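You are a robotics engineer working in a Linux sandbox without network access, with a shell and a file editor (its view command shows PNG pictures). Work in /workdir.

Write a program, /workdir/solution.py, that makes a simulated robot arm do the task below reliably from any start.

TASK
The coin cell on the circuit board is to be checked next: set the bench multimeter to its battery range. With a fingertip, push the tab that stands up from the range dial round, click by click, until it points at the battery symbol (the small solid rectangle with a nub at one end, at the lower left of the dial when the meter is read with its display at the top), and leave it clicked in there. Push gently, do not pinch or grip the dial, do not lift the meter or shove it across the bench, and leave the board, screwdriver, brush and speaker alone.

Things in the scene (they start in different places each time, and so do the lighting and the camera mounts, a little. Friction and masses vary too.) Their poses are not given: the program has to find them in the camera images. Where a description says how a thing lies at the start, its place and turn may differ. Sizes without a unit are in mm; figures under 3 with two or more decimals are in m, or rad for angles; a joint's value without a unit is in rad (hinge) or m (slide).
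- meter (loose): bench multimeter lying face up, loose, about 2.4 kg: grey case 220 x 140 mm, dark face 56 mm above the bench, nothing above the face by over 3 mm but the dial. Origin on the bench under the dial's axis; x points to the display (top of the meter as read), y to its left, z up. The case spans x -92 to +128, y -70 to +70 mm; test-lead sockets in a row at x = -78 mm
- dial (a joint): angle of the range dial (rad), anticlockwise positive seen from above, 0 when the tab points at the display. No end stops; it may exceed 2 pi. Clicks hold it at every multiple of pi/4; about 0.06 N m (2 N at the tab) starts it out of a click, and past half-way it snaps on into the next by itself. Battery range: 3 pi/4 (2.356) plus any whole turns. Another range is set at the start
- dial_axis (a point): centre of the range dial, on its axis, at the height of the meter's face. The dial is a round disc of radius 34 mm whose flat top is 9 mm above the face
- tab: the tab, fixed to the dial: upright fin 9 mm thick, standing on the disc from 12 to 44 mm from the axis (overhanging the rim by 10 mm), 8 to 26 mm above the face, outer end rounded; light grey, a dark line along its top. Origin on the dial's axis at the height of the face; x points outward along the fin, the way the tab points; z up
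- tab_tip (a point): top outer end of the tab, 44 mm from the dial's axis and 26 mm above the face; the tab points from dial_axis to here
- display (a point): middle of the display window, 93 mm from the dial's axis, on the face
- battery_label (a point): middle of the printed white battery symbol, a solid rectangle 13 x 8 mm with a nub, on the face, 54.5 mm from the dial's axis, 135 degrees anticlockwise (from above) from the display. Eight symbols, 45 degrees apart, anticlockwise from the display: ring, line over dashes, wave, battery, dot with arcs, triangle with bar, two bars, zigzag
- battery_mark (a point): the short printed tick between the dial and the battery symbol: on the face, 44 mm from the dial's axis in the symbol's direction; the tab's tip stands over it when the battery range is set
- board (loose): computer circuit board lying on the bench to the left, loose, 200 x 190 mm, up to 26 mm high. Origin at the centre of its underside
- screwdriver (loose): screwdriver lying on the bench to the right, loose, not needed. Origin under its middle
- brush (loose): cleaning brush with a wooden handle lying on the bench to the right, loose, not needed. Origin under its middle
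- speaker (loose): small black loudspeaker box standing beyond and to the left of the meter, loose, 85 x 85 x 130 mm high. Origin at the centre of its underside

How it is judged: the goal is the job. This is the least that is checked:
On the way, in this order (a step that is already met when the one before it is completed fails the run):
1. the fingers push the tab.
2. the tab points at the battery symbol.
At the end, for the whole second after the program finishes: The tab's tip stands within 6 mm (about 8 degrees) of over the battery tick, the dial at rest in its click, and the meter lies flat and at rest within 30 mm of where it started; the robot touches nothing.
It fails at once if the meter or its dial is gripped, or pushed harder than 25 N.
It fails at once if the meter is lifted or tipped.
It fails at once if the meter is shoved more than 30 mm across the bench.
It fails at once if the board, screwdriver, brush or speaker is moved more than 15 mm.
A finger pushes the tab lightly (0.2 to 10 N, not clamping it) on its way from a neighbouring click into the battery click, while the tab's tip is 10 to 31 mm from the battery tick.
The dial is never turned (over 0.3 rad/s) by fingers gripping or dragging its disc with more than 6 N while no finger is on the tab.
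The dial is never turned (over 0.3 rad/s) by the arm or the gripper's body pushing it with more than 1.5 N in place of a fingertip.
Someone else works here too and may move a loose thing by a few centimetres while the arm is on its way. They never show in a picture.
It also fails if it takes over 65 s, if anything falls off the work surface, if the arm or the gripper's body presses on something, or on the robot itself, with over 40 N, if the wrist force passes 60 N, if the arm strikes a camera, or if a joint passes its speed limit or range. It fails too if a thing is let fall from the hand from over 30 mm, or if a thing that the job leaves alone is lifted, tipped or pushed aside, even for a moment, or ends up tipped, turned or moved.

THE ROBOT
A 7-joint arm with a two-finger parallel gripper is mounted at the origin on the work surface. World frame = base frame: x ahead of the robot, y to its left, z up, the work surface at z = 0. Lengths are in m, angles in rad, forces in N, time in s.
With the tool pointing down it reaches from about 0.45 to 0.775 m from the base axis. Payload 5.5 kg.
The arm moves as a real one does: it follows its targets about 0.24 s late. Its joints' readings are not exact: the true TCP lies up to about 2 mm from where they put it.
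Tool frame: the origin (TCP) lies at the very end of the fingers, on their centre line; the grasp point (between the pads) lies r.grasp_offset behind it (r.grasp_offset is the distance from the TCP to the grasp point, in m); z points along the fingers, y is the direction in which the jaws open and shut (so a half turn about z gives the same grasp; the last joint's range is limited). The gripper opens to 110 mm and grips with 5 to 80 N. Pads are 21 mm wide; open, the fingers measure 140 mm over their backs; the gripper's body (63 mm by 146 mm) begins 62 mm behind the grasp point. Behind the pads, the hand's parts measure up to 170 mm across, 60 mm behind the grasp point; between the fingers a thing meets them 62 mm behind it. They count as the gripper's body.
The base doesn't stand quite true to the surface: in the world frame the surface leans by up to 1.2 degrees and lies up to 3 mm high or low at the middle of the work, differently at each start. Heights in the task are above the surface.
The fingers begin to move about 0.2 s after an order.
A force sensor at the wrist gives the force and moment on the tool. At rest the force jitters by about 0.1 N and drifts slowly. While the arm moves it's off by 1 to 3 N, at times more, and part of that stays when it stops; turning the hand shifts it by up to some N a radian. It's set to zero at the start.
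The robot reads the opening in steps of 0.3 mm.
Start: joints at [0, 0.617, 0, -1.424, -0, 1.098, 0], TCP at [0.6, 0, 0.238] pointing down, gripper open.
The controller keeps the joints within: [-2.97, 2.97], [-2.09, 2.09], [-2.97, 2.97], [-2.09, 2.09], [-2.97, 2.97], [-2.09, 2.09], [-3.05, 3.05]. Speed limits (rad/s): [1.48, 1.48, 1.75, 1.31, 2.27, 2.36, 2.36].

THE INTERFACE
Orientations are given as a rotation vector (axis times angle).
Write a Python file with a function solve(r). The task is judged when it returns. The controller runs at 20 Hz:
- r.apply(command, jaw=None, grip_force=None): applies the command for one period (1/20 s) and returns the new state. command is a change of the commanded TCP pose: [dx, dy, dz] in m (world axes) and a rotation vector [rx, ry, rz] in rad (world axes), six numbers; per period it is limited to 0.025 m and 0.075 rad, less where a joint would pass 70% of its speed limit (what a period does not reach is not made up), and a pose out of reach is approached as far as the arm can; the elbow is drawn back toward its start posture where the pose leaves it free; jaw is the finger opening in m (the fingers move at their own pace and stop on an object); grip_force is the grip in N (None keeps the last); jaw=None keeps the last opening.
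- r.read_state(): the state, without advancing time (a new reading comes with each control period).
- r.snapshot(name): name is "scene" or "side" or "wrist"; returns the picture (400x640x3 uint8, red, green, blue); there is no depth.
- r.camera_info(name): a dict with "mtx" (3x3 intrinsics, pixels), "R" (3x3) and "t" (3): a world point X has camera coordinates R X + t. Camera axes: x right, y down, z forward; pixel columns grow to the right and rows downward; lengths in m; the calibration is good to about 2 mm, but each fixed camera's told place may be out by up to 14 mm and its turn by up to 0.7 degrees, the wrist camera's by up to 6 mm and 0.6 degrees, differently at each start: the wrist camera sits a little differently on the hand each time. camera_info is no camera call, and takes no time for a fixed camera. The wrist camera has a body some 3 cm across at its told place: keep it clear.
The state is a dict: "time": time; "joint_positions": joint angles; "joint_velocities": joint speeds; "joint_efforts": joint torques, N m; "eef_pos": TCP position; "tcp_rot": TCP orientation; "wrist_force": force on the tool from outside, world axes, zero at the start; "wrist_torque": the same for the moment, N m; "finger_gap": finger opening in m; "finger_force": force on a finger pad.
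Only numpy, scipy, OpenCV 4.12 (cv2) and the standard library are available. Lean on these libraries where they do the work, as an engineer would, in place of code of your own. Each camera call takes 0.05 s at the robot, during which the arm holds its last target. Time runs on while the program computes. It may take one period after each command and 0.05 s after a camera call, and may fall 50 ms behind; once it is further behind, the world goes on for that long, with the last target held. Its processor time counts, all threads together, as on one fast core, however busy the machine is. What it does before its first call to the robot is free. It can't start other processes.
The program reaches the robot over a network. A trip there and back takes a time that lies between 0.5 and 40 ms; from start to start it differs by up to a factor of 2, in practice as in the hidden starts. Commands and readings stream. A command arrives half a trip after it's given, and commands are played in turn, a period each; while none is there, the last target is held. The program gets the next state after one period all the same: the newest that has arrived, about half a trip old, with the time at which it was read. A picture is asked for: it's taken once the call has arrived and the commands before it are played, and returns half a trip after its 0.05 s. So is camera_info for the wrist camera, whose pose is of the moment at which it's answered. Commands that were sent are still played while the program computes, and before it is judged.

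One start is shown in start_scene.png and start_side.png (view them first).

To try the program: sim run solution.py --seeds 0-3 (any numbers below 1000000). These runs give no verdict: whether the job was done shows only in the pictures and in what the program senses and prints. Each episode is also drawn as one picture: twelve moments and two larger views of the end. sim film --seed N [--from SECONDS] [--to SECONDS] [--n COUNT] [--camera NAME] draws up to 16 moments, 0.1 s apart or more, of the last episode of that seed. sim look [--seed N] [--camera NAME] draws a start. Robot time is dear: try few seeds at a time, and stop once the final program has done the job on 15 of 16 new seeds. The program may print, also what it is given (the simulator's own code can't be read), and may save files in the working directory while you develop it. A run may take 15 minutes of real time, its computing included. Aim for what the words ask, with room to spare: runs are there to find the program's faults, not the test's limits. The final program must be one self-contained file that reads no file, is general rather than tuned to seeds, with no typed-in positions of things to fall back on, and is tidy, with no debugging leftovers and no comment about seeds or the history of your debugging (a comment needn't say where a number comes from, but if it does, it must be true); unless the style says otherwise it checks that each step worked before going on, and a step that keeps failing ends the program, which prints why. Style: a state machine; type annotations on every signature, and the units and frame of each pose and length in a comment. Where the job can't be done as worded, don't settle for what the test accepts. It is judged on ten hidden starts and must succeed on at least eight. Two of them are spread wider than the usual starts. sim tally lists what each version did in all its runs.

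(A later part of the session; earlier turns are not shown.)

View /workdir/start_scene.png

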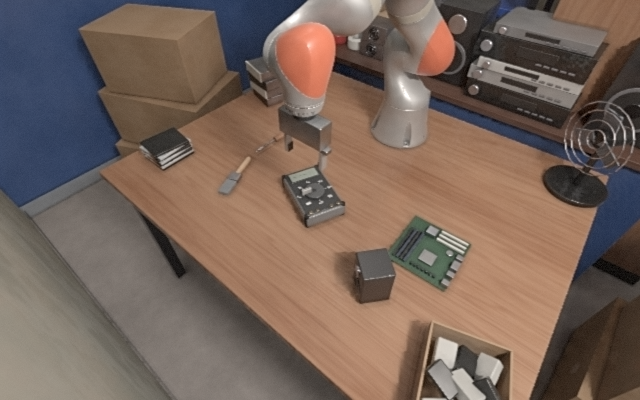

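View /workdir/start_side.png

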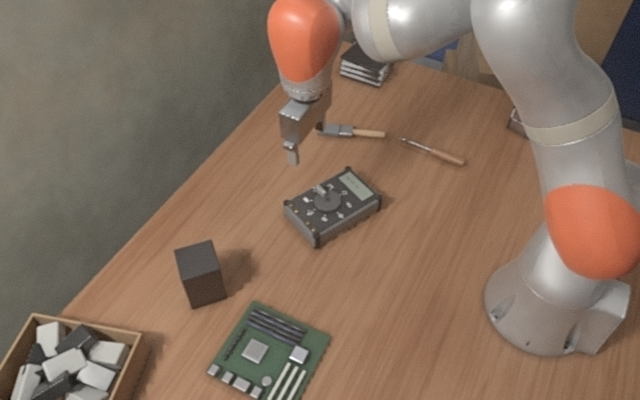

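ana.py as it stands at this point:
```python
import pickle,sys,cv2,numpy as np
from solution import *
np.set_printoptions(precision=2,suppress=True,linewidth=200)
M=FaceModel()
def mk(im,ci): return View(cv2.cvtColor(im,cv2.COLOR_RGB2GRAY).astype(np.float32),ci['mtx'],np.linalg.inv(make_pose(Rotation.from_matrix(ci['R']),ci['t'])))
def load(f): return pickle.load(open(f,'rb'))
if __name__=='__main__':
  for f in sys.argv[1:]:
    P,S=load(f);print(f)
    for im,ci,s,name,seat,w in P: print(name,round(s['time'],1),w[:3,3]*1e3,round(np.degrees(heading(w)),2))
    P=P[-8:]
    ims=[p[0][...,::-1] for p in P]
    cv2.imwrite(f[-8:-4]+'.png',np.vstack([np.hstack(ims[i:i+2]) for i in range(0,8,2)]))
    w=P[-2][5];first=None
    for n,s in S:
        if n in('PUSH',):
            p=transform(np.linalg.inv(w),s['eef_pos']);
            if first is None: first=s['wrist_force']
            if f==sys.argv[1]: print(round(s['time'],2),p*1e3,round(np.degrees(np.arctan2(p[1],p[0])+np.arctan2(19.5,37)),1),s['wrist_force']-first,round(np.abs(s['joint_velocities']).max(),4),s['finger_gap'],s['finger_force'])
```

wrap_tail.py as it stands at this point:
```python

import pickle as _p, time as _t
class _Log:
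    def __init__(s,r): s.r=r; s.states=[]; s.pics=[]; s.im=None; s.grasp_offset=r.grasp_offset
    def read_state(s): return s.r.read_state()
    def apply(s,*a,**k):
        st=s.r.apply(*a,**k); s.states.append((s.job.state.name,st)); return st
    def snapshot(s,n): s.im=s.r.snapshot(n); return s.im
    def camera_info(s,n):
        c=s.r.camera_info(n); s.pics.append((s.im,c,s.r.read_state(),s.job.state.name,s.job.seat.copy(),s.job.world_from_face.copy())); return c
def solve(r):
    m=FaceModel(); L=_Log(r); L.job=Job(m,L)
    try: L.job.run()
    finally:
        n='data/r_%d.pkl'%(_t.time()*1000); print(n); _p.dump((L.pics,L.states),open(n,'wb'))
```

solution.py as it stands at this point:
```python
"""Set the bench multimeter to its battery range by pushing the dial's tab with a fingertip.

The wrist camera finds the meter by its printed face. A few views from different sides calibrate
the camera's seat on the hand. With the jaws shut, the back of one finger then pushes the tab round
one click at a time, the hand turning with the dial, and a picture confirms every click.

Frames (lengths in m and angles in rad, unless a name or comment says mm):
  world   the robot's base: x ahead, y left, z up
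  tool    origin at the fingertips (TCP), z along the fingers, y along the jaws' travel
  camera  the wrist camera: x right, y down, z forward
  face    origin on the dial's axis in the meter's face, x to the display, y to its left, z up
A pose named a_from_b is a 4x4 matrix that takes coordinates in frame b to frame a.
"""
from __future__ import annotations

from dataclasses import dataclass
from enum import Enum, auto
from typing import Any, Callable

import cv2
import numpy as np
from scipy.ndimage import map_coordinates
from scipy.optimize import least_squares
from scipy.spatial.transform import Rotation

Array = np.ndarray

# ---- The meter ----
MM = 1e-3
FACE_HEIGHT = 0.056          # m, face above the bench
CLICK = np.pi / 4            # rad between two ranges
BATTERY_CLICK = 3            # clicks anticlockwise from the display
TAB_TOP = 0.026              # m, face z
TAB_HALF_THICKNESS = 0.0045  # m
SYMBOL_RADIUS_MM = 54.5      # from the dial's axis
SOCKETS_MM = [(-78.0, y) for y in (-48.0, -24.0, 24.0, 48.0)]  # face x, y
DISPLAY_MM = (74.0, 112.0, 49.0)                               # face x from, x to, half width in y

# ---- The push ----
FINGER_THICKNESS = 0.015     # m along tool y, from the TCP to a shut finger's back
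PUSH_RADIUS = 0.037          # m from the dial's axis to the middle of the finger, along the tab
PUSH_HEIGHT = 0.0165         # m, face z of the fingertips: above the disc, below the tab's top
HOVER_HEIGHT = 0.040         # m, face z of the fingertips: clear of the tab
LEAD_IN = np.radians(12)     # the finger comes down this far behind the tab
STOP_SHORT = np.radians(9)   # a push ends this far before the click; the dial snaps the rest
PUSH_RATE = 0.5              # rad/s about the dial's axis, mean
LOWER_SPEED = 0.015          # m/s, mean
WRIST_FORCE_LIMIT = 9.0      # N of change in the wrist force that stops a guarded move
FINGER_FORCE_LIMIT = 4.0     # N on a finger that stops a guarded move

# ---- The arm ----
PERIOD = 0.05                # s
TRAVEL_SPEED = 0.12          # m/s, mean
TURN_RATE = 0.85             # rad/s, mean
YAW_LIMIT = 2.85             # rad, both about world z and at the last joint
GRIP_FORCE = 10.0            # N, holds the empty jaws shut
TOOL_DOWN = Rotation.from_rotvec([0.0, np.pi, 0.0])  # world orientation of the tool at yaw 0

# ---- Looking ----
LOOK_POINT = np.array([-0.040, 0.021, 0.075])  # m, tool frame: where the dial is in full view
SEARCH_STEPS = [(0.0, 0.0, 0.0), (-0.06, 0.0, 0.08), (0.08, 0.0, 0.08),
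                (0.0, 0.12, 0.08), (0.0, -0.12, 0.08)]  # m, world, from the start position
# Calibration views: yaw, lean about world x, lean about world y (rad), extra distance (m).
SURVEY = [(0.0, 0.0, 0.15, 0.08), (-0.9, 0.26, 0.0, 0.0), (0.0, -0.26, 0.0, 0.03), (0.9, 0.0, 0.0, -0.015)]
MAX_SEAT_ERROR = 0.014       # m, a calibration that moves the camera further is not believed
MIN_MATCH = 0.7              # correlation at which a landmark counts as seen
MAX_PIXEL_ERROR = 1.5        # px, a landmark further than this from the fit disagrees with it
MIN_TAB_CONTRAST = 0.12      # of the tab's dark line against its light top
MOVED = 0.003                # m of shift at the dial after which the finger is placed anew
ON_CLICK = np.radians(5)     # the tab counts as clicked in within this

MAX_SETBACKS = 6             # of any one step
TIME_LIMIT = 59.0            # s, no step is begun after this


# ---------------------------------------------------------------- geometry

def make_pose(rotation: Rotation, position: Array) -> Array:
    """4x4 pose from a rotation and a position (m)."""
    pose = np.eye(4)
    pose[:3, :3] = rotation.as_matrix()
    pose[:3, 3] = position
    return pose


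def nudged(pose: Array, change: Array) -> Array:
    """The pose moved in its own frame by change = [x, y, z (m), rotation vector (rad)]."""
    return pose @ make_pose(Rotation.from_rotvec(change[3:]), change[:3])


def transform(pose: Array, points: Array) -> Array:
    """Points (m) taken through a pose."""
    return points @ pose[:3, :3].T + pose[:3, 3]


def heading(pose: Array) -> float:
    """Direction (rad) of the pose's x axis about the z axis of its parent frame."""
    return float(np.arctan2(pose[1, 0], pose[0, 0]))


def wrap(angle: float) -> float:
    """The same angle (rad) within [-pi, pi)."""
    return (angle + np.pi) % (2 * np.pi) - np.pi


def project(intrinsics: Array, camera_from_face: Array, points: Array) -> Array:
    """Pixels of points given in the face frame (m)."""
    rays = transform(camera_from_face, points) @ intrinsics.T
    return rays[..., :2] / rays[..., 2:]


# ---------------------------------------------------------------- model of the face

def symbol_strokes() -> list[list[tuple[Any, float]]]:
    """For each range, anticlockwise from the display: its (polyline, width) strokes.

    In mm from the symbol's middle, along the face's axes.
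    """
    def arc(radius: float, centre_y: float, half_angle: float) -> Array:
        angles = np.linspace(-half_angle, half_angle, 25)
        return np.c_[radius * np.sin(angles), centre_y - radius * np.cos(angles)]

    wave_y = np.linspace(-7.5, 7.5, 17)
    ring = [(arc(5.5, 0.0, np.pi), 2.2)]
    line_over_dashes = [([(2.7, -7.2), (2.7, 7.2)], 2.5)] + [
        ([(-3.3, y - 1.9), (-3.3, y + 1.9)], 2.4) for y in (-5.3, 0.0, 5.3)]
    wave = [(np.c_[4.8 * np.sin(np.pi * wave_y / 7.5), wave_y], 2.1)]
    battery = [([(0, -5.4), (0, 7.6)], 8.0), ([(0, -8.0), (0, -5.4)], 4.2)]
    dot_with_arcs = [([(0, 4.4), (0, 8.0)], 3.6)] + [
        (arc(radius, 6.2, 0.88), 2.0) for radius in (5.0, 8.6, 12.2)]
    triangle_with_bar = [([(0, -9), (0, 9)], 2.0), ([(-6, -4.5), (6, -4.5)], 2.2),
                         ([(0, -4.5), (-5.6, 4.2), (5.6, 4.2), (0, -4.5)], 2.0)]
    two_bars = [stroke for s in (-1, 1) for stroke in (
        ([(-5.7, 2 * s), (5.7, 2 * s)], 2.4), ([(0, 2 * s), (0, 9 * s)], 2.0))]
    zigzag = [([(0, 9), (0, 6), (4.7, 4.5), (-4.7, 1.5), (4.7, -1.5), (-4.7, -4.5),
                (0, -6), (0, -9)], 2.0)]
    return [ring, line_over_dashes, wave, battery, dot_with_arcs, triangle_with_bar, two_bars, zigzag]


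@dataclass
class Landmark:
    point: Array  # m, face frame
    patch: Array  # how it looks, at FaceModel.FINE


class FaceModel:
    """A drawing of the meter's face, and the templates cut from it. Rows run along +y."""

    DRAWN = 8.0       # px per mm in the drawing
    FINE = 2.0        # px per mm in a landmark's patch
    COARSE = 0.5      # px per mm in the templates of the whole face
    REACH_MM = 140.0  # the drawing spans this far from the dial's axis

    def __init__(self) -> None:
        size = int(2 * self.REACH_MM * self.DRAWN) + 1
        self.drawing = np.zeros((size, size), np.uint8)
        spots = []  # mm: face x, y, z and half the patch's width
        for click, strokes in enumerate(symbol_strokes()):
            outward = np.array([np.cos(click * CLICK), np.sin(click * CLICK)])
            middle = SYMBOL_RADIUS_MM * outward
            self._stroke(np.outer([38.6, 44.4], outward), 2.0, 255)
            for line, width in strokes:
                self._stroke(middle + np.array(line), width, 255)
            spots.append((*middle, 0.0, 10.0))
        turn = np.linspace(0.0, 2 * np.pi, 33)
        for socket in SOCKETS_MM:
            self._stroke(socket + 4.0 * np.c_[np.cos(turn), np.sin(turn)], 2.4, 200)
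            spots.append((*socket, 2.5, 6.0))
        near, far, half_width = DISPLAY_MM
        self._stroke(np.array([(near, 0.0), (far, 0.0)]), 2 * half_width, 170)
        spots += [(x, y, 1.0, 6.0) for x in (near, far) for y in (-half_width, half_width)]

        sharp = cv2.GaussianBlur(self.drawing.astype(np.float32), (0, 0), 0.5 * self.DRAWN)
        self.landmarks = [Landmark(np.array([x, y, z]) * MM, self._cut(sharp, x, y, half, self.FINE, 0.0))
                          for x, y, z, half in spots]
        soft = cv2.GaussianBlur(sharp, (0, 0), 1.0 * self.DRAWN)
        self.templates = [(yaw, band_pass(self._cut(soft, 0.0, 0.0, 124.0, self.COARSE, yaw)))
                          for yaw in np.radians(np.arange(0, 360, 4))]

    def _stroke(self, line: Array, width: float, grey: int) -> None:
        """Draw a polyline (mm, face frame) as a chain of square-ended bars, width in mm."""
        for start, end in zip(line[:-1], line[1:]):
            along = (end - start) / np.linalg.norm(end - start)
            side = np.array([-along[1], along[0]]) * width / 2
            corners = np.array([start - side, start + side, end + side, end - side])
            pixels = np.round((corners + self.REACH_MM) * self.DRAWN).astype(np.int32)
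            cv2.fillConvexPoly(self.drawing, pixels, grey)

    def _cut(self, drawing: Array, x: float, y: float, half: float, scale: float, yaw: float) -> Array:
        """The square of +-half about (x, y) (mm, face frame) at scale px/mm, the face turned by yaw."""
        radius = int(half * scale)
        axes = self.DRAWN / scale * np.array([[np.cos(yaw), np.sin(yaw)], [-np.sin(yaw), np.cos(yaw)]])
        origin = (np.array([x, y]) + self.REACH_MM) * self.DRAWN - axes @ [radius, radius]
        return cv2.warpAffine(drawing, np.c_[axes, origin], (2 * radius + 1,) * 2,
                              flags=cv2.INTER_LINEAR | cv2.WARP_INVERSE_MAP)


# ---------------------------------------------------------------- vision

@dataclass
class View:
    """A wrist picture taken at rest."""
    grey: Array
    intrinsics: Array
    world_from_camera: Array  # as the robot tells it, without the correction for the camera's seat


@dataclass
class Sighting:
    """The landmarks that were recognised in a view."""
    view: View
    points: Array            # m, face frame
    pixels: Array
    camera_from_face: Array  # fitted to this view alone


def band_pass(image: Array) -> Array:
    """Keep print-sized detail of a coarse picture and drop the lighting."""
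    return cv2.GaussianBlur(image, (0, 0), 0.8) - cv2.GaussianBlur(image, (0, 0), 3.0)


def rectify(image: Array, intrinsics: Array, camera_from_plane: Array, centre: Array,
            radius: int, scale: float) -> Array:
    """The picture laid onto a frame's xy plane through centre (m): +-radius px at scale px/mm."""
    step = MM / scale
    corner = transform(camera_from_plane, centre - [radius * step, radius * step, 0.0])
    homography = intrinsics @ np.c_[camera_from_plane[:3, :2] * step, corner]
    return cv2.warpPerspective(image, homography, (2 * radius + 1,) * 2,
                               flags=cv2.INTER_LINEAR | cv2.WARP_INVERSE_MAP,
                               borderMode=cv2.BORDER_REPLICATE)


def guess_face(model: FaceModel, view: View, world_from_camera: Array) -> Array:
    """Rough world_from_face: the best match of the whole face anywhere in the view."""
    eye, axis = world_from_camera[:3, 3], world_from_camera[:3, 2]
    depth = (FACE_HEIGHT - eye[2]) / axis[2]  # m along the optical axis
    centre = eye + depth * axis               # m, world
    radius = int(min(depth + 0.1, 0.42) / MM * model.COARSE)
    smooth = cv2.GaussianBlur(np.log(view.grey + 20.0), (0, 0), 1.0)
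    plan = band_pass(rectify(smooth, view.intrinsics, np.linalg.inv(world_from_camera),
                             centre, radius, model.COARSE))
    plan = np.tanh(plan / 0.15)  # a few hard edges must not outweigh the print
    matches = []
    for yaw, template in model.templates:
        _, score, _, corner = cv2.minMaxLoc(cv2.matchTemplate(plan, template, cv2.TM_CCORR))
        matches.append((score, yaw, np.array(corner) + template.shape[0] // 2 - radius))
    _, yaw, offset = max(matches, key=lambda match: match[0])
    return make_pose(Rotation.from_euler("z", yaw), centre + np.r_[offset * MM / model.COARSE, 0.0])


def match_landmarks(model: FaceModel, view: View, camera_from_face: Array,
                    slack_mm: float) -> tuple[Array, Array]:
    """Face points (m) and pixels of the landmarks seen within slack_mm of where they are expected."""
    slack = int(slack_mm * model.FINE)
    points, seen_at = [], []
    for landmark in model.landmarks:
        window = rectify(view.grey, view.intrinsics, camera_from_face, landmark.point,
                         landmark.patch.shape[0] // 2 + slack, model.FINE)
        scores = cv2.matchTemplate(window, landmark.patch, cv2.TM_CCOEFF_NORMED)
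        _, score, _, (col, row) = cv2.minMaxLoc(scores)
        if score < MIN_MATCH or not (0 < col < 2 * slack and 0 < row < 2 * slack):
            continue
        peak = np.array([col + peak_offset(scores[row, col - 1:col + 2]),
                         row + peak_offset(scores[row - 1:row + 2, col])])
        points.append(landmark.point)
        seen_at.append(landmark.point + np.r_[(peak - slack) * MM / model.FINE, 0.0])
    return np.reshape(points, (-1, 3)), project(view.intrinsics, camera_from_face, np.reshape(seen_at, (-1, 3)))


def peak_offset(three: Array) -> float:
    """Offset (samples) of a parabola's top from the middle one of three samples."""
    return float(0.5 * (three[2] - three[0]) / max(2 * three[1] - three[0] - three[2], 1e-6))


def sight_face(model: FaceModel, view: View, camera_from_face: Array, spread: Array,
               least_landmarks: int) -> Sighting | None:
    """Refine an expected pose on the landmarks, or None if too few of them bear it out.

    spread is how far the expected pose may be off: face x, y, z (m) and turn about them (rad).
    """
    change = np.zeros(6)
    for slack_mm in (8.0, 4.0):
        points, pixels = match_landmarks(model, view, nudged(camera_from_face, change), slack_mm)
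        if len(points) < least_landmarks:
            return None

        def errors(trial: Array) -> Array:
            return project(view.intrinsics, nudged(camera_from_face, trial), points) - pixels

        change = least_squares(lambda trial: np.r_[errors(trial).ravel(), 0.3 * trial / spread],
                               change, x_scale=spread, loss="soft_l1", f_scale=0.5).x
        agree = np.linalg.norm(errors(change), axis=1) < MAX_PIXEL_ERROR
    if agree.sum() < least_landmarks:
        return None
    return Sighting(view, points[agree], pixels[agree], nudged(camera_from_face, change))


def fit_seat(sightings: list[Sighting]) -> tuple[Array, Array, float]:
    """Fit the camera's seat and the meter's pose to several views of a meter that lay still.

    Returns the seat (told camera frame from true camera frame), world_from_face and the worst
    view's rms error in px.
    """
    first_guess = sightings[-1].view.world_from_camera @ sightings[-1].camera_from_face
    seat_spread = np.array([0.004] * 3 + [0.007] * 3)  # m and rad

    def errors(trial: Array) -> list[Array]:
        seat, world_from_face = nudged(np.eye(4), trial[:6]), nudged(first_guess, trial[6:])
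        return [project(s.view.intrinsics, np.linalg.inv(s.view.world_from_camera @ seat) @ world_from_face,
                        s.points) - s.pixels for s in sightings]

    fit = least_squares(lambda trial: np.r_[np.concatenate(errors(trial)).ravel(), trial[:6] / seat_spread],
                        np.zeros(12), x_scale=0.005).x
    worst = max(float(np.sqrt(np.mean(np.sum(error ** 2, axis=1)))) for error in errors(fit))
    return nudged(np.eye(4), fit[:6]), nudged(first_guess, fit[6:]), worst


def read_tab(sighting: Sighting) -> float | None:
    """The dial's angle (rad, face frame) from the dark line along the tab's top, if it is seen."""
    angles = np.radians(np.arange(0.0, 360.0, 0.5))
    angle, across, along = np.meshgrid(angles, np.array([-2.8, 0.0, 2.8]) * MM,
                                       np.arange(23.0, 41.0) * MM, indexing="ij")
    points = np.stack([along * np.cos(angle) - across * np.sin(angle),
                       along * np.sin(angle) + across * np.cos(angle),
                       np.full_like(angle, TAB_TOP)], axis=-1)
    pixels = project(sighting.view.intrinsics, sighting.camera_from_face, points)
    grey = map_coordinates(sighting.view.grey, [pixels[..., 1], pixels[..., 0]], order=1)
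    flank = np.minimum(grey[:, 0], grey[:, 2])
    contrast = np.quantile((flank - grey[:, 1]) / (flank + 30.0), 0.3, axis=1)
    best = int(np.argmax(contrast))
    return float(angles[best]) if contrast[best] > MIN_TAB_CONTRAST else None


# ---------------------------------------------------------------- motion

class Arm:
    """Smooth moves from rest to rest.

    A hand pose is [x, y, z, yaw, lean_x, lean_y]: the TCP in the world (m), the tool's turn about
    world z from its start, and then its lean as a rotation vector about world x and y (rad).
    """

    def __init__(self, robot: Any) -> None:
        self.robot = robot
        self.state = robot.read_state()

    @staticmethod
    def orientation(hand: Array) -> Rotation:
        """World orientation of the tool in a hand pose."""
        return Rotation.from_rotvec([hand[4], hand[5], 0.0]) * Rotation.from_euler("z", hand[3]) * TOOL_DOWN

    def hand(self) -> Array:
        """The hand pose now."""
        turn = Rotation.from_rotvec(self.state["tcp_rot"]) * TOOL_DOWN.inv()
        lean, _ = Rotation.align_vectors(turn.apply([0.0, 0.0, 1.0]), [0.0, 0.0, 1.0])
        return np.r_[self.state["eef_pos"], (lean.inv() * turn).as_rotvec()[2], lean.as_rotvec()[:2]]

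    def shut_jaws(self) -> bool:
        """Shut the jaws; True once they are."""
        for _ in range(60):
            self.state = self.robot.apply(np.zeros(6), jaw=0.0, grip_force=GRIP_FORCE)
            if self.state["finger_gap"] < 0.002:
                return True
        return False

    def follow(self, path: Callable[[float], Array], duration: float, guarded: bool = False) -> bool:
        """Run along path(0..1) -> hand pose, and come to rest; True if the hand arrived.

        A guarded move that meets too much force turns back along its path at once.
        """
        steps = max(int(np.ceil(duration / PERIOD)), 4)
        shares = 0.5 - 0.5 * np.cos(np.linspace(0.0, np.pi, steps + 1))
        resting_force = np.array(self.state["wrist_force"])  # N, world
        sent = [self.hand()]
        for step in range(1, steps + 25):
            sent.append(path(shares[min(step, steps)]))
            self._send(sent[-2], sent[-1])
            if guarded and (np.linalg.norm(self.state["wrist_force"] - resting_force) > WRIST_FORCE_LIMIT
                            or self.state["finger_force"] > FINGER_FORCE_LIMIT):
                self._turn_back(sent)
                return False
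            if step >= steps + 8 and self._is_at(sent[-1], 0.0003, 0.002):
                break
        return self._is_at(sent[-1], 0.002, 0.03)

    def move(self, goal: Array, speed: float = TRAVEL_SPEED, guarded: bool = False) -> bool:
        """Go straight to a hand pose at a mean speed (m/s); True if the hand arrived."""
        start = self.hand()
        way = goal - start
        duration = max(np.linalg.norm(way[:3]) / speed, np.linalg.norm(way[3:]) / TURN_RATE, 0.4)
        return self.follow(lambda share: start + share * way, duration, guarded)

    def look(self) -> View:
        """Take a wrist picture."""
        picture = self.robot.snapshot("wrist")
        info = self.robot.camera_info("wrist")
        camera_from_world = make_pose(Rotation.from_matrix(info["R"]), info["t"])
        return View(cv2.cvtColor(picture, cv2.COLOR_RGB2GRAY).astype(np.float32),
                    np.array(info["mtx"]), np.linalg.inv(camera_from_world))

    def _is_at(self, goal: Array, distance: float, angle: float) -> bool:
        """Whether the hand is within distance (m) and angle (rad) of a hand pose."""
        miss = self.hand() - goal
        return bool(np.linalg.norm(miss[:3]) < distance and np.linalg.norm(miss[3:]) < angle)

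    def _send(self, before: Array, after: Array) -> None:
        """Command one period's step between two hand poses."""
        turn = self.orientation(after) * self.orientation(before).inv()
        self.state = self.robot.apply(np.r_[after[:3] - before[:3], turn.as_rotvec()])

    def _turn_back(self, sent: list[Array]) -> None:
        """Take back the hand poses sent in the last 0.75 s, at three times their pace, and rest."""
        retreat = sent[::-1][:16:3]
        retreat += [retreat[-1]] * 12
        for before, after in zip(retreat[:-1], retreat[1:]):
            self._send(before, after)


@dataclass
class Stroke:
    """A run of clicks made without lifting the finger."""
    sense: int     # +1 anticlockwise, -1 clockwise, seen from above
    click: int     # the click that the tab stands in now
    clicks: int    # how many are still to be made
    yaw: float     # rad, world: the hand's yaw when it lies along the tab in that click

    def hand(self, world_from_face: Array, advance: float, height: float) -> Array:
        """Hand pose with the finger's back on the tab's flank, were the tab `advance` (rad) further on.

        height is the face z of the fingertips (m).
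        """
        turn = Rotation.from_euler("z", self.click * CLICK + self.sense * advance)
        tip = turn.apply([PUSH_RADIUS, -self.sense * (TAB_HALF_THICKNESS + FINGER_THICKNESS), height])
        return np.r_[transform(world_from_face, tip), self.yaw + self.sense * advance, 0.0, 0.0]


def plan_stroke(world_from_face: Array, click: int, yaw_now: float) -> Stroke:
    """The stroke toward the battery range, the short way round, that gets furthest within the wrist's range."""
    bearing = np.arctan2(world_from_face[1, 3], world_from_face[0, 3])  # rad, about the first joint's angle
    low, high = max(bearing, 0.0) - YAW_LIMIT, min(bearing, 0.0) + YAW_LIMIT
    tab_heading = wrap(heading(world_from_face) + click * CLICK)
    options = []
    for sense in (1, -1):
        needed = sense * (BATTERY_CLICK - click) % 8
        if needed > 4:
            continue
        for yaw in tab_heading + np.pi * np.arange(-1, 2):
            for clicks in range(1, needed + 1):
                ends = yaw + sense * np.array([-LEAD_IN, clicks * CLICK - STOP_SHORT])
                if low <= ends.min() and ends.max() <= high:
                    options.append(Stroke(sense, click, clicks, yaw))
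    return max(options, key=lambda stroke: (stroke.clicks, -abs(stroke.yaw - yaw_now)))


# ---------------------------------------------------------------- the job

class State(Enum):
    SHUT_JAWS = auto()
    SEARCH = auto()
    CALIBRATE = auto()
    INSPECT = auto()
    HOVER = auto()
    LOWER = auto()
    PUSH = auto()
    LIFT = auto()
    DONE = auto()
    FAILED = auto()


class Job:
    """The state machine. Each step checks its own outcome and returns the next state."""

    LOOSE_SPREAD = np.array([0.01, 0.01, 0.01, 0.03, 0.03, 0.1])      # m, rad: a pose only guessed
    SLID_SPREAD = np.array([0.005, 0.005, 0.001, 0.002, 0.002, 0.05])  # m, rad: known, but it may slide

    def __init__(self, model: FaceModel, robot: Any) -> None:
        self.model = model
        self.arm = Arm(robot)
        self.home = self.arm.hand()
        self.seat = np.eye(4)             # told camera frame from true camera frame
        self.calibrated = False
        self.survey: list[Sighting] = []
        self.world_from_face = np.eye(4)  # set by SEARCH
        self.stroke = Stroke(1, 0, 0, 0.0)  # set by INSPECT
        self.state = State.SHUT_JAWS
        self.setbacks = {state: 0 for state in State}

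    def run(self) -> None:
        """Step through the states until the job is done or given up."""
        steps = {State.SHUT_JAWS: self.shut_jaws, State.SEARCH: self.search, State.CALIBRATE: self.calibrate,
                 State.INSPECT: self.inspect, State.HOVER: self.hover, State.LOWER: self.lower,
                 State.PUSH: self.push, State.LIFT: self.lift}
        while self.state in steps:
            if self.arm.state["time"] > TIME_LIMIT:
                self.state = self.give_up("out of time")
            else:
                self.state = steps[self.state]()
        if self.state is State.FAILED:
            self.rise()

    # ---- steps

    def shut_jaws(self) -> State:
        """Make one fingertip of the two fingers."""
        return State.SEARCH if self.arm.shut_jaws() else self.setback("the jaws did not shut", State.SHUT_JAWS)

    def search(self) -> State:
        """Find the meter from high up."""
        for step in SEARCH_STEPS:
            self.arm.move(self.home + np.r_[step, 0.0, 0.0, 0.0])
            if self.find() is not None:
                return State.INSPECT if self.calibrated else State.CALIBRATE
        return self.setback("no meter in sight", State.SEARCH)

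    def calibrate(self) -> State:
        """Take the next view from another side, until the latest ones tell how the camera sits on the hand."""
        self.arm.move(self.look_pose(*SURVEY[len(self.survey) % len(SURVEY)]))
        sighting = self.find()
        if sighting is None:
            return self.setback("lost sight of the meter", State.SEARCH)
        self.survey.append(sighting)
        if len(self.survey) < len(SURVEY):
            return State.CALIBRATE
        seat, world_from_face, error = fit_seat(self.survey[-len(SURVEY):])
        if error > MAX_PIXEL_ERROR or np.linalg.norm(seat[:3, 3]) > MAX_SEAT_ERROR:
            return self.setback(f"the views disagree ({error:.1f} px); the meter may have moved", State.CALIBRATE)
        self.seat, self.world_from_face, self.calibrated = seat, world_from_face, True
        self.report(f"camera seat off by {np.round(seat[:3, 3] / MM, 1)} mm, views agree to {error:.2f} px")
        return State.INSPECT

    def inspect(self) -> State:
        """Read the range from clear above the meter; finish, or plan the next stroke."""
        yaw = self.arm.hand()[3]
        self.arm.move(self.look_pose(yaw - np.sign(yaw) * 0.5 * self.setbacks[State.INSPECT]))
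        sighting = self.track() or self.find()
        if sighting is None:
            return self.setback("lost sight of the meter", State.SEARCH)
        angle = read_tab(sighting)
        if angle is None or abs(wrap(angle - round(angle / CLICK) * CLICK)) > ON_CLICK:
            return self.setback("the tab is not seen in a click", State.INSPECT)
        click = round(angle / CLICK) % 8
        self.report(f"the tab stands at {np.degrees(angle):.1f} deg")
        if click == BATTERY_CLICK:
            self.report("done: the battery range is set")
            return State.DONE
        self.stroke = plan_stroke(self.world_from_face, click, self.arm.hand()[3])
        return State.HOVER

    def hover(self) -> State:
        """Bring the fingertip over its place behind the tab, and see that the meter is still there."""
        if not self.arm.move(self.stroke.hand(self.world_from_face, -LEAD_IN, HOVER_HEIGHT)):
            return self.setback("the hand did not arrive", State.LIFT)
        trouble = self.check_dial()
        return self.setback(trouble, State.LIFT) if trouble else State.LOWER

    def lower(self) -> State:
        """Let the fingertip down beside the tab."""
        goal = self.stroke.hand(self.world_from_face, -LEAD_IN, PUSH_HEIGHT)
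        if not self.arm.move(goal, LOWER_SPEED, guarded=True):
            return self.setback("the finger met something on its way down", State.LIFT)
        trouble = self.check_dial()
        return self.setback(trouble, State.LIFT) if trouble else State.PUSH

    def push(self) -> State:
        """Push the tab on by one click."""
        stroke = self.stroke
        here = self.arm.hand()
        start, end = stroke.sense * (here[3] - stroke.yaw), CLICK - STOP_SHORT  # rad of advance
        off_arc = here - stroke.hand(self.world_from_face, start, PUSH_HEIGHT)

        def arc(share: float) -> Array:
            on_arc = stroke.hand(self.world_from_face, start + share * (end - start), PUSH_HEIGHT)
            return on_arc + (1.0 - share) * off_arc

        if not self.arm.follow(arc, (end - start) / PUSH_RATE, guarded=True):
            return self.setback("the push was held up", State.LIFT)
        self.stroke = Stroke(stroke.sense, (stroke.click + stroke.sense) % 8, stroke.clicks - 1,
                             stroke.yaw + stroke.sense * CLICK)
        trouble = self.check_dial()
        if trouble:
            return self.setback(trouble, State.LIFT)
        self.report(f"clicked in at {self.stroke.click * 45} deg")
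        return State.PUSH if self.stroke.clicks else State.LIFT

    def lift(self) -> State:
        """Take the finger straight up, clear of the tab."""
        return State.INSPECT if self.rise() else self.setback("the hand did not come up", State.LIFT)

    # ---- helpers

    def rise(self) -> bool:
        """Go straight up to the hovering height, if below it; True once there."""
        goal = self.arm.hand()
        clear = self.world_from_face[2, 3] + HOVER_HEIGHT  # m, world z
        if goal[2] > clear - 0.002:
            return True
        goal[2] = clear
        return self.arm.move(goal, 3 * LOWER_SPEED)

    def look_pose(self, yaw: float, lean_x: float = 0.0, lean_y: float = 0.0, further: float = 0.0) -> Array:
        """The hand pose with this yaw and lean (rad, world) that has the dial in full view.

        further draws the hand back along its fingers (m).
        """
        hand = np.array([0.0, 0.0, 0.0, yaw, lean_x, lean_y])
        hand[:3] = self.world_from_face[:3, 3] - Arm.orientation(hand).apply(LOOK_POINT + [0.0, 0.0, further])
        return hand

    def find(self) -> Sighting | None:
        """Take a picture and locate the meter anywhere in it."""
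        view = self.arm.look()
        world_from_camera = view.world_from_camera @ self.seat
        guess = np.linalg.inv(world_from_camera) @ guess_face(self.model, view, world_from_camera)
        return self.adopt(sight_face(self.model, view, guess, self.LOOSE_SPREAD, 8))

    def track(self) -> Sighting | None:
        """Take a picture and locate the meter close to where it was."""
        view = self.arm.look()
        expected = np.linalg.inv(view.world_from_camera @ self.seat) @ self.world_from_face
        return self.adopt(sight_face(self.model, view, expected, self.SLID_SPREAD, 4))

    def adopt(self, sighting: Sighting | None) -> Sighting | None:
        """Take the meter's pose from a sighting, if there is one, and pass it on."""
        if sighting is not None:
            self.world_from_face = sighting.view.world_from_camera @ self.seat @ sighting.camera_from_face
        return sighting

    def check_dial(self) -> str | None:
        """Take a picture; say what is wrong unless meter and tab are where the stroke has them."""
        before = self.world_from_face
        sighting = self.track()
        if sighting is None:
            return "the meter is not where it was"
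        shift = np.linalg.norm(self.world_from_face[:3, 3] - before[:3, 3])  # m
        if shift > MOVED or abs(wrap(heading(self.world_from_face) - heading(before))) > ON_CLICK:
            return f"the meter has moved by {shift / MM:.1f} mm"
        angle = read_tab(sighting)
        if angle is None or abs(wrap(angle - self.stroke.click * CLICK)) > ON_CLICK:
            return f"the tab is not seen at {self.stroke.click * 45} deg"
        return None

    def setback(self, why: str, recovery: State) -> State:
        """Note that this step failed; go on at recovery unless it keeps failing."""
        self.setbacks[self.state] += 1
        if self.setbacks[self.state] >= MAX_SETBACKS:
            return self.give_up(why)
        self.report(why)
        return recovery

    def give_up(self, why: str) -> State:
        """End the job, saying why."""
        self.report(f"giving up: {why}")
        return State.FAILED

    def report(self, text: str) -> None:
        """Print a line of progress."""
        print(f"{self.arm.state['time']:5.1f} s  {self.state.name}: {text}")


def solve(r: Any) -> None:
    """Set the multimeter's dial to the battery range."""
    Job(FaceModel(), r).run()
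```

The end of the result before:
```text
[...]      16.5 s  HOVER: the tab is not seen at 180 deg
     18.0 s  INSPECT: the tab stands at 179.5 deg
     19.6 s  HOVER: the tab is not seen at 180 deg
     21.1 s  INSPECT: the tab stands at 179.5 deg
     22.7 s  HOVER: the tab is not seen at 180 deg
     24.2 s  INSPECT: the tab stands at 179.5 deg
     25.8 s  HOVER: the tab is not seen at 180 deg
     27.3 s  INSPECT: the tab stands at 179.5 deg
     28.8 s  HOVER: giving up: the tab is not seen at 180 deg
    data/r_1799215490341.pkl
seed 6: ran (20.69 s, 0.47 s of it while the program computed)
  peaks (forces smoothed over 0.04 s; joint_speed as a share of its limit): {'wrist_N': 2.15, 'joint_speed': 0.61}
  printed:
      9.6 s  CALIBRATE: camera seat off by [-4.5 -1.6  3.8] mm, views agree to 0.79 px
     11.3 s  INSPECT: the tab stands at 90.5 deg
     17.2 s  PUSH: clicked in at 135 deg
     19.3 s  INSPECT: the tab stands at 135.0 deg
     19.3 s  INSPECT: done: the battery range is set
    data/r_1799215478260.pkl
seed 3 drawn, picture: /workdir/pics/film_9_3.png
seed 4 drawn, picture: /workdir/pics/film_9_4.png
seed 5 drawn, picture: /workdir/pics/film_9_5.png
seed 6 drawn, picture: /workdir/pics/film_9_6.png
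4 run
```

```bash
cd /workdir; cat > m2.py <<'E'
from ana import *
ims=[]
for f,ks in (('0340',[6]),('0341',[6]),('4568',[6,7,8,10,12]),('8260',[7])):
    import glob
    P,_=load(glob.glob('data/r_*'+f+'.pkl')[0])
    ims+=[P[k][0][...,::-1] for k in ks]
cv2.imwrite('m0.png',np.vstack([np.hstack(ims[i:i+2]) for i in range(0,8,2)]))
E
python3 m2.py
```

View /workdir/m0.png

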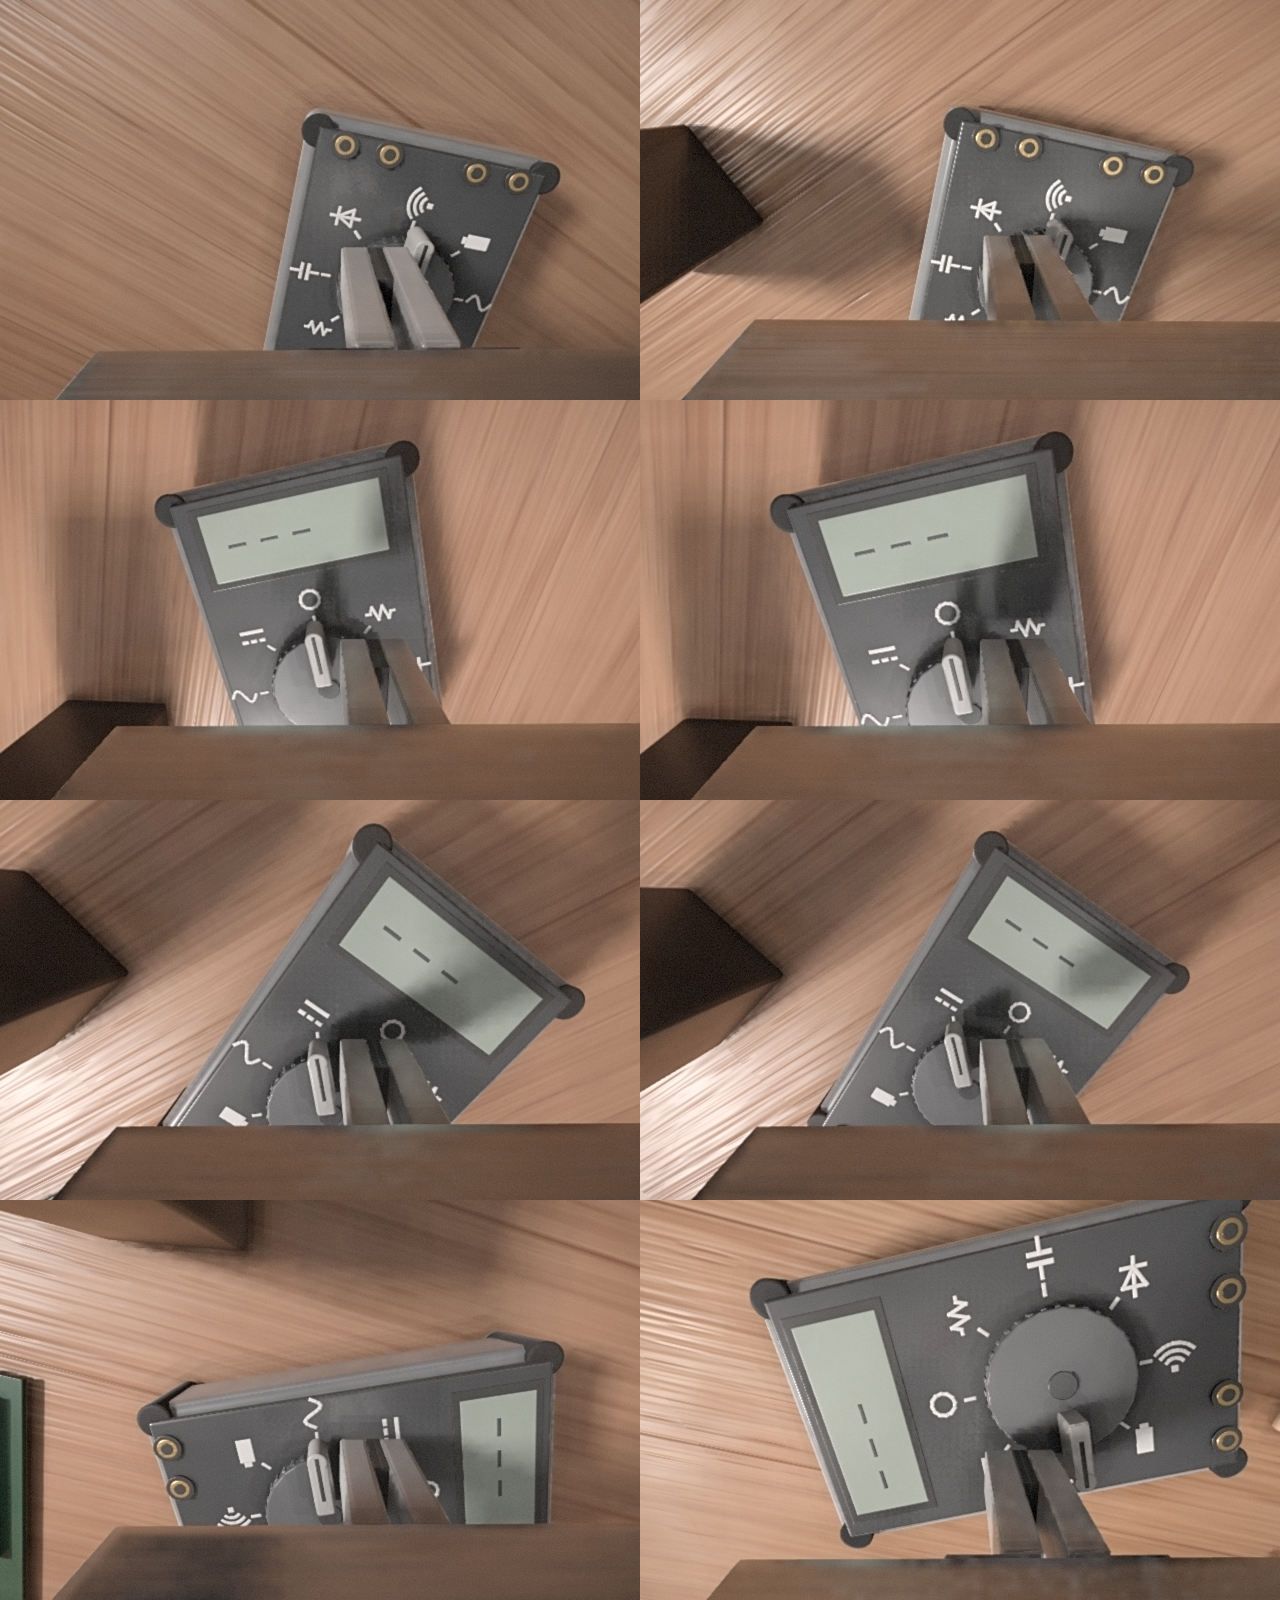

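```bash
cd /workdir; cat > marg.py <<'E'
from ana import *
import glob,inspect,solution
src=inspect.getsource(read_tab).rsplit('    return',1)[0]+'    return np.degrees(angles),contrast'
exec(src.replace('read_tab','prof'))
for f in sorted(sum([glob.glob(a) for a in sys.argv[1:]],[])):
    P,S=load(f);seat=P[-1][4];print(f);o={}
    for k,(im,ci,st,name,_,w0) in enumerate(P[:14]):
        v=mk(im,ci);wc=v.world_from_camera@seat
        if name in('SEARCH','CALIBRATE','INSPECT'): s=sight_face(M,v,np.linalg.inv(wc)@guess_face(M,v,wc),Job.LOOSE_SPREAD,4)
        else: s=sight_face(M,v,np.linalg.inv(wc)@w0,Job.SLID_SPREAD,3)
        if not s: o.setdefault(name,[]).append('NONE');continue
        t=f'{len(s.points)}'
        if name in('CALIBRATE','INSPECT'):
            a,c=prof(s);b=c.argmax();far=np.abs((a-a[b]+180)%360-180)>12
            t+=f'({a[b]:.0f}:{c[b]:.2f}/{c[far].max():.2f})'
        elif name!='SEARCH': t+='(%.1f)'%(1e3*np.linalg.norm((wc@s.camera_from_face-w0)[:3,3]))
        o.setdefault(name,[]).append(t)
    print('  ',' | '.join(k[:3]+' '+' '.join(v) for k,v in o.items()))
    print('   ff',max(s['finger_force'] for n,s in S if n!='SHUT_JAWS'),'q7',max(abs(s['joint_positions'][6]) for n,s in S), 'face',P[-1][5][:3,3]*1e3,np.degrees(heading(P[-1][5])))
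E
python3 marg.py 'old/r_*' 'data/r_*'
```

```text
data/r_1799215478260.pkl
   SEA 13 | CAL 15(90:0.40/0.07) 12(91:0.41/0.01) 15(90:0.44/0.00) 13(90:0.44/0.00) | INS 13(90:0.43/0.00) 12(135:0.50/0.01) | HOV 15(0.7) | LOW 13(0.1) | PUS 10(0.2)
   ff 0.9601332384045236 q7 1.365957656017819 face [ 568.82 -149.4    58.15] 115.71088647396458
data/r_1799215490340.pkl
   SEA 12 | CAL 16(180:0.45/0.04) 16(180:0.40/0.00) 15(180:0.50/0.00) 13(180:0.51/0.00) | INS 14(180:0.51/-0.00) 13(180:0.50/0.06) 13(180:0.50/0.06) 13(180:0.50/0.04) 13(180:0.50/0.00) | HOV 10(0.7) 10(0.7) 10(0.7) 10(0.7)
   ff 0.0 q7 0.8766147737100694 face [514.79  19.87  54.05] -157.83556995526203
data/r_1799215490341.pkl
   SEA 15 | CAL 16(179:0.41/0.00) 13(180:0.48/0.04) 15(180:0.51/0.00) 16(180:0.52/0.00) | INS 16(180:0.53/-0.00) 12(179:0.49/0.02) 12(179:0.50/0.02) 12(179:0.50/0.02) 12(179:0.49/0.03) | HOV 9(1.2) 9(1.1) 9(1.2) 9(1.1)
   ff 0.0 q7 0.8556765430291754 face [524.52 115.    57.74] 133.08335343541557
data/r_1799215494568.pkl
   SEA 16 | CAL 16(360:0.40/0.07) 13(360:0.50/0.17) 16(360:0.51/0.01) 13(360:0.50/0.01) | INS 14(360:0.49/0.00) 14(44:0.48/0.02) | HOV 8(0.4) 8(0.5) | LOW 8(0.1) 8(0.2) | PUS 7(0.7) 8(0.4) 8(0.5)
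   ff 1.0433998564258218 q7 1.37811654306258 face [583.69 109.95  58.37] -64.9558119748645
old/r_1799215353599.pkl
   SEA 15 | CAL 12(45:0.54/0.02) 14(45:0.46/0.01) 13(46:0.44/-0.00) 16(46:0.45/0.00) | INS 16(46:0.45/0.02) 12(135:0.54/0.02) | HOV 12(0.8) | LOW 10(0.4) | PUS 14(0.7) 11(0.8)
   ff 1.1559802271131048 q7 1.7920026383575833 face [549.34  56.78  59.7 ] 160.33891551326062
old/r_1799215356916.pkl
   SEA 12 | CAL 15(270:0.47/0.01) 14(270:0.48/0.01) 16(270:0.48/0.00) 15(270:0.49/0.02) | INS 15(270:0.50/0.00) 14(135:0.43/0.00) | HOV 14(0.5) | LOW 14(0.2) | PUS 12(0.3) 9(0.6) 10(0.6)
   ff 0.9736323877586983 q7 2.5617486937463667 face [562.71  32.    56.36] -104.99186898795865
old/r_1799215357582.pkl
   SEA 12 | CAL 13(0:0.52/0.01) 16(0:0.51/-0.01) 14(0:0.40/0.01) 12(0:0.48/0.01) | INS 14(0:0.45/0.01) 14(134:0.54/0.03) | HOV 12(0.7) | LOW 10(0.3) | PUS 10(0.5) 14(0.5) 12(0.5)
   ff 1.0473603755235672 q7 2.592994054123351 face [532.19   2.73  55.88] -157.854996336055
```

```bash
cd /workdir; python3 - <<'E'
s=open('solution.py').read()
def rep(a,b,n=1):
    global s
    assert s.count(a)==n,a
    s=s.replace(a,b)
rep('''one click at a time, the hand turning with the dial, and a picture confirms every click.
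''','''one click at a time, the hand turning with the dial. Each click is confirmed by touch, as the finger
can hide the tab from the camera; the range is read from a picture before and after the pushing.
''')
rep("MIN_TAB_CONTRAST = 0.12","MIN_TAB_CONTRAST = 0.20")
rep('''FINGER_FORCE_LIMIT = 4.0 ''','''TOUCH_FORCE = 0.25           # N on a finger that shows it is on the tab
FINGER_FORCE_LIMIT = 4.0 ''')
rep('''        self.state = robot.read_state()
''','''        self.state = robot.read_state()
        self.peak_finger_force = 0.0  # N, during the latest move
''')
rep('''        sent = [self.hand()]
''','''        self.peak_finger_force = 0.0
        sent = [self.hand()]
''')
rep('''            self._send(sent[-2], sent[-1])
''','''            self._send(sent[-2], sent[-1])
            self.peak_finger_force = max(self.peak_finger_force, self.state["finger_force"])
''')
rep('or self.state["finger_force"] > FINGER_FORCE_LIMIT','or self.peak_finger_force > FINGER_FORCE_LIMIT')
rep("self.track() or self.find()","self.find()")
rep('''        self.stroke = Stroke(stroke.sense, (''','''        if self.arm.peak_finger_force < TOUCH_FORCE:
            return self.setback("the finger did not feel the tab", State.LIFT)
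        if self.arm.state["finger_force"] > TOUCH_FORCE:
            return self.setback("the tab did not snap on", State.LIFT)
        self.stroke = Stroke(stroke.sense, (''')
rep("self.check_dial()","self.check_meter()",3)
rep('''f"clicked in at {self.stroke.click * 45} deg")''','''f"clicked on to {self.stroke.click * 45} deg, {self.arm.peak_finger_force:.1f} N on the finger")''')
a=s.index('    def find(self)'); b=s.index('    def setback(')
s=s[:a]+'''    def find(self) -> Sighting | None:
        """Take a picture, locate the meter anywhere in it and keep its pose."""
        view = self.arm.look()
        world_from_camera = view.world_from_camera @ self.seat
        guess = np.linalg.inv(world_from_camera) @ guess_face(self.model, view, world_from_camera)
        sighting = sight_face(self.model, view, guess, self.LOOSE_SPREAD, 8)
        if sighting is not None:
            self.world_from_face = world_from_camera @ sighting.camera_from_face
        return sighting

    def check_meter(self) -> str | None:
        """Take a picture and freshen the meter's pose; say what is wrong unless it has stayed put."""
        view = self.arm.look()
        world_from_camera = view.world_from_camera @ self.seat
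        before = self.world_from_face
        sighting = sight_face(self.model, view, np.linalg.inv(world_from_camera) @ before, self.SLID_SPREAD, 5)
        if sighting is None:
            return "the meter is not where it was"
        self.world_from_face = world_from_camera @ sighting.camera_from_face
        shift = np.linalg.norm(self.world_from_face[:3, 3] - before[:3, 3])  # m
        turn = abs(wrap(heading(self.world_from_face) - heading(before)))    # rad
        if shift > MAX_SHIFT or turn > MAX_TURN:
            return f"the meter has moved by {shift / MM:.1f} mm and {np.degrees(turn):.1f} deg"
        return None

'''+s[b:]
rep('''MOVED = 0.003                # m of shift at the dial after which the finger is placed anew
''','''MAX_SHIFT = 0.003            # m of the meter between two pictures, beyond which the finger is placed anew
MAX_TURN = np.radians(3)     # the same for its turn
''')
rep("self.arm.move(self.look_pose(yaw - np.sign(yaw) * 0.5 * self.setbacks[State.INSPECT]))",
"retry_turn = -np.sign(yaw) * 0.5 * self.setbacks[State.INSPECT]  # rad, for another angle on the tab\n        self.arm.move(self.look_pose(yaw + retry_turn))")
open('solution.py','w').write(s)
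w=open('wrap_tail.py').read()
w=w.replace("c=s.r.camera_info(n);","c=dict(s.r.camera_info(n)); c['t']=c['t']-c['R']@(np.array(FAKE[1]) if len(s.pics)<FAKE[0] else np.zeros(3));")
open('wrap_fake.py','w').write(w)
E
mv data/r_* old
sed 's/key=lambda stroke: (stroke.clicks, -abs(stroke.yaw - yaw_now))/key=lambda stroke: (np.cos(stroke.yaw-tab_heading)>0,stroke.clicks)/' solution.py | cat - wrap_fake.py > dev.py; echo 'FAKE=(6,[.02,-.015,0])' >> dev.py;  sim run dev.py --seeds 5
cat solution.py wrap_fake.py > dev.py; echo 'FAKE=(4,[-.012,.02,0])' >> dev.py;  sim run dev.py --seeds 7
cat > off1.py <<'E'
from ana import *
import glob,copy
rng=np.random.default_rng(0);worst=[]
for f in sorted(glob.glob('old/r_179921549*')):
    P,_=load(f);S=[]
    for im,ci,*_ in P[1:5]:
        v=mk(im,ci);S.append(sight_face(M,v,np.linalg.inv(v.world_from_camera)@guess_face(M,v,v.world_from_camera),Job.LOOSE_SPREAD,8))
    for n in(1,2,3):
        for a in np.arange(0,6.28,.5):
            T=copy.deepcopy(S)
            for s in T[:n]: s.view.world_from_camera[:2,3]+=.015*np.array([np.cos(a),np.sin(a)])
            se,w,e=fit_seat(T);worst.append((e,np.linalg.norm(se[:3,3])*1e3,n))
print(np.array(sorted(worst)[:5]))
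E
python3 off1.py
```

```text
seed 5: ran (24.56 s, 0.62 s of it while the program computed)
  peaks (forces smoothed over 0.04 s; joint_speed as a share of its limit): {'wrist_N': 2.22, 'joint_speed': 0.61}
  printed:
      8.9 s  CALIBRATE: camera seat off by [-4.7  4.4 -1.5] mm, views agree to 0.63 px
     10.7 s  INSPECT: the tab stands at 179.5 deg
     13.2 s  HOVER: the meter is not where it was
     14.7 s  INSPECT: the tab stands at 179.0 deg
     20.6 s  PUSH: clicked on to 135 deg, 1.0 N on the finger
     23.1 s  INSPECT: the tab stands at 134.5 deg
     23.1 s  INSPECT: done: the battery range is set
    data/r_1799215648873.pkl
seed 5 drawn, picture: /workdir/pics/film_10_5.png
1 run
seed 7: ran (33.97 s, 0.72 s of it while the program computed)
  peaks (forces smoothed over 0.04 s; joint_speed as a share of its limit): {'wrist_N': 2.21, 'joint_speed': 0.61}
  printed:
      9.4 s  CALIBRATE: the views disagree (3.7 px); the meter may have moved
     11.8 s  CALIBRATE: the views disagree (4.4 px); the meter may have moved
     13.7 s  CALIBRATE: the views disagree (6.4 px); the meter may have moved
     15.8 s  CALIBRATE: camera seat off by [-0.8 -0.5  0.9] mm, views agree to 0.70 px
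     17.6 s  INSPECT: the tab stands at 270.0 deg
     25.6 s  PUSH: clicked on to 225 deg, 1.0 N on the finger
     27.6 s  PUSH: clicked on to 180 deg, 1.1 N on the finger
     29.7 s  PUSH: clicked on to 135 deg, 1.1 N on the finger
     32.5 s  INSPECT: the tab stands at 135.5 deg
     32.5 s  INSPECT: done: the battery range is set
    data/r_1799215725409.pkl
seed 7 drawn, picture: /workdir/pics/film_11_7.png
1 run
[[ 1.29 22.76  3.  ]
 [ 1.32 21.37  3.  ]
 [ 1.83 22.88  3.  ]
 [ 1.88 25.65  3.  ]
 [ 1.88 22.99  3.  ]]
```

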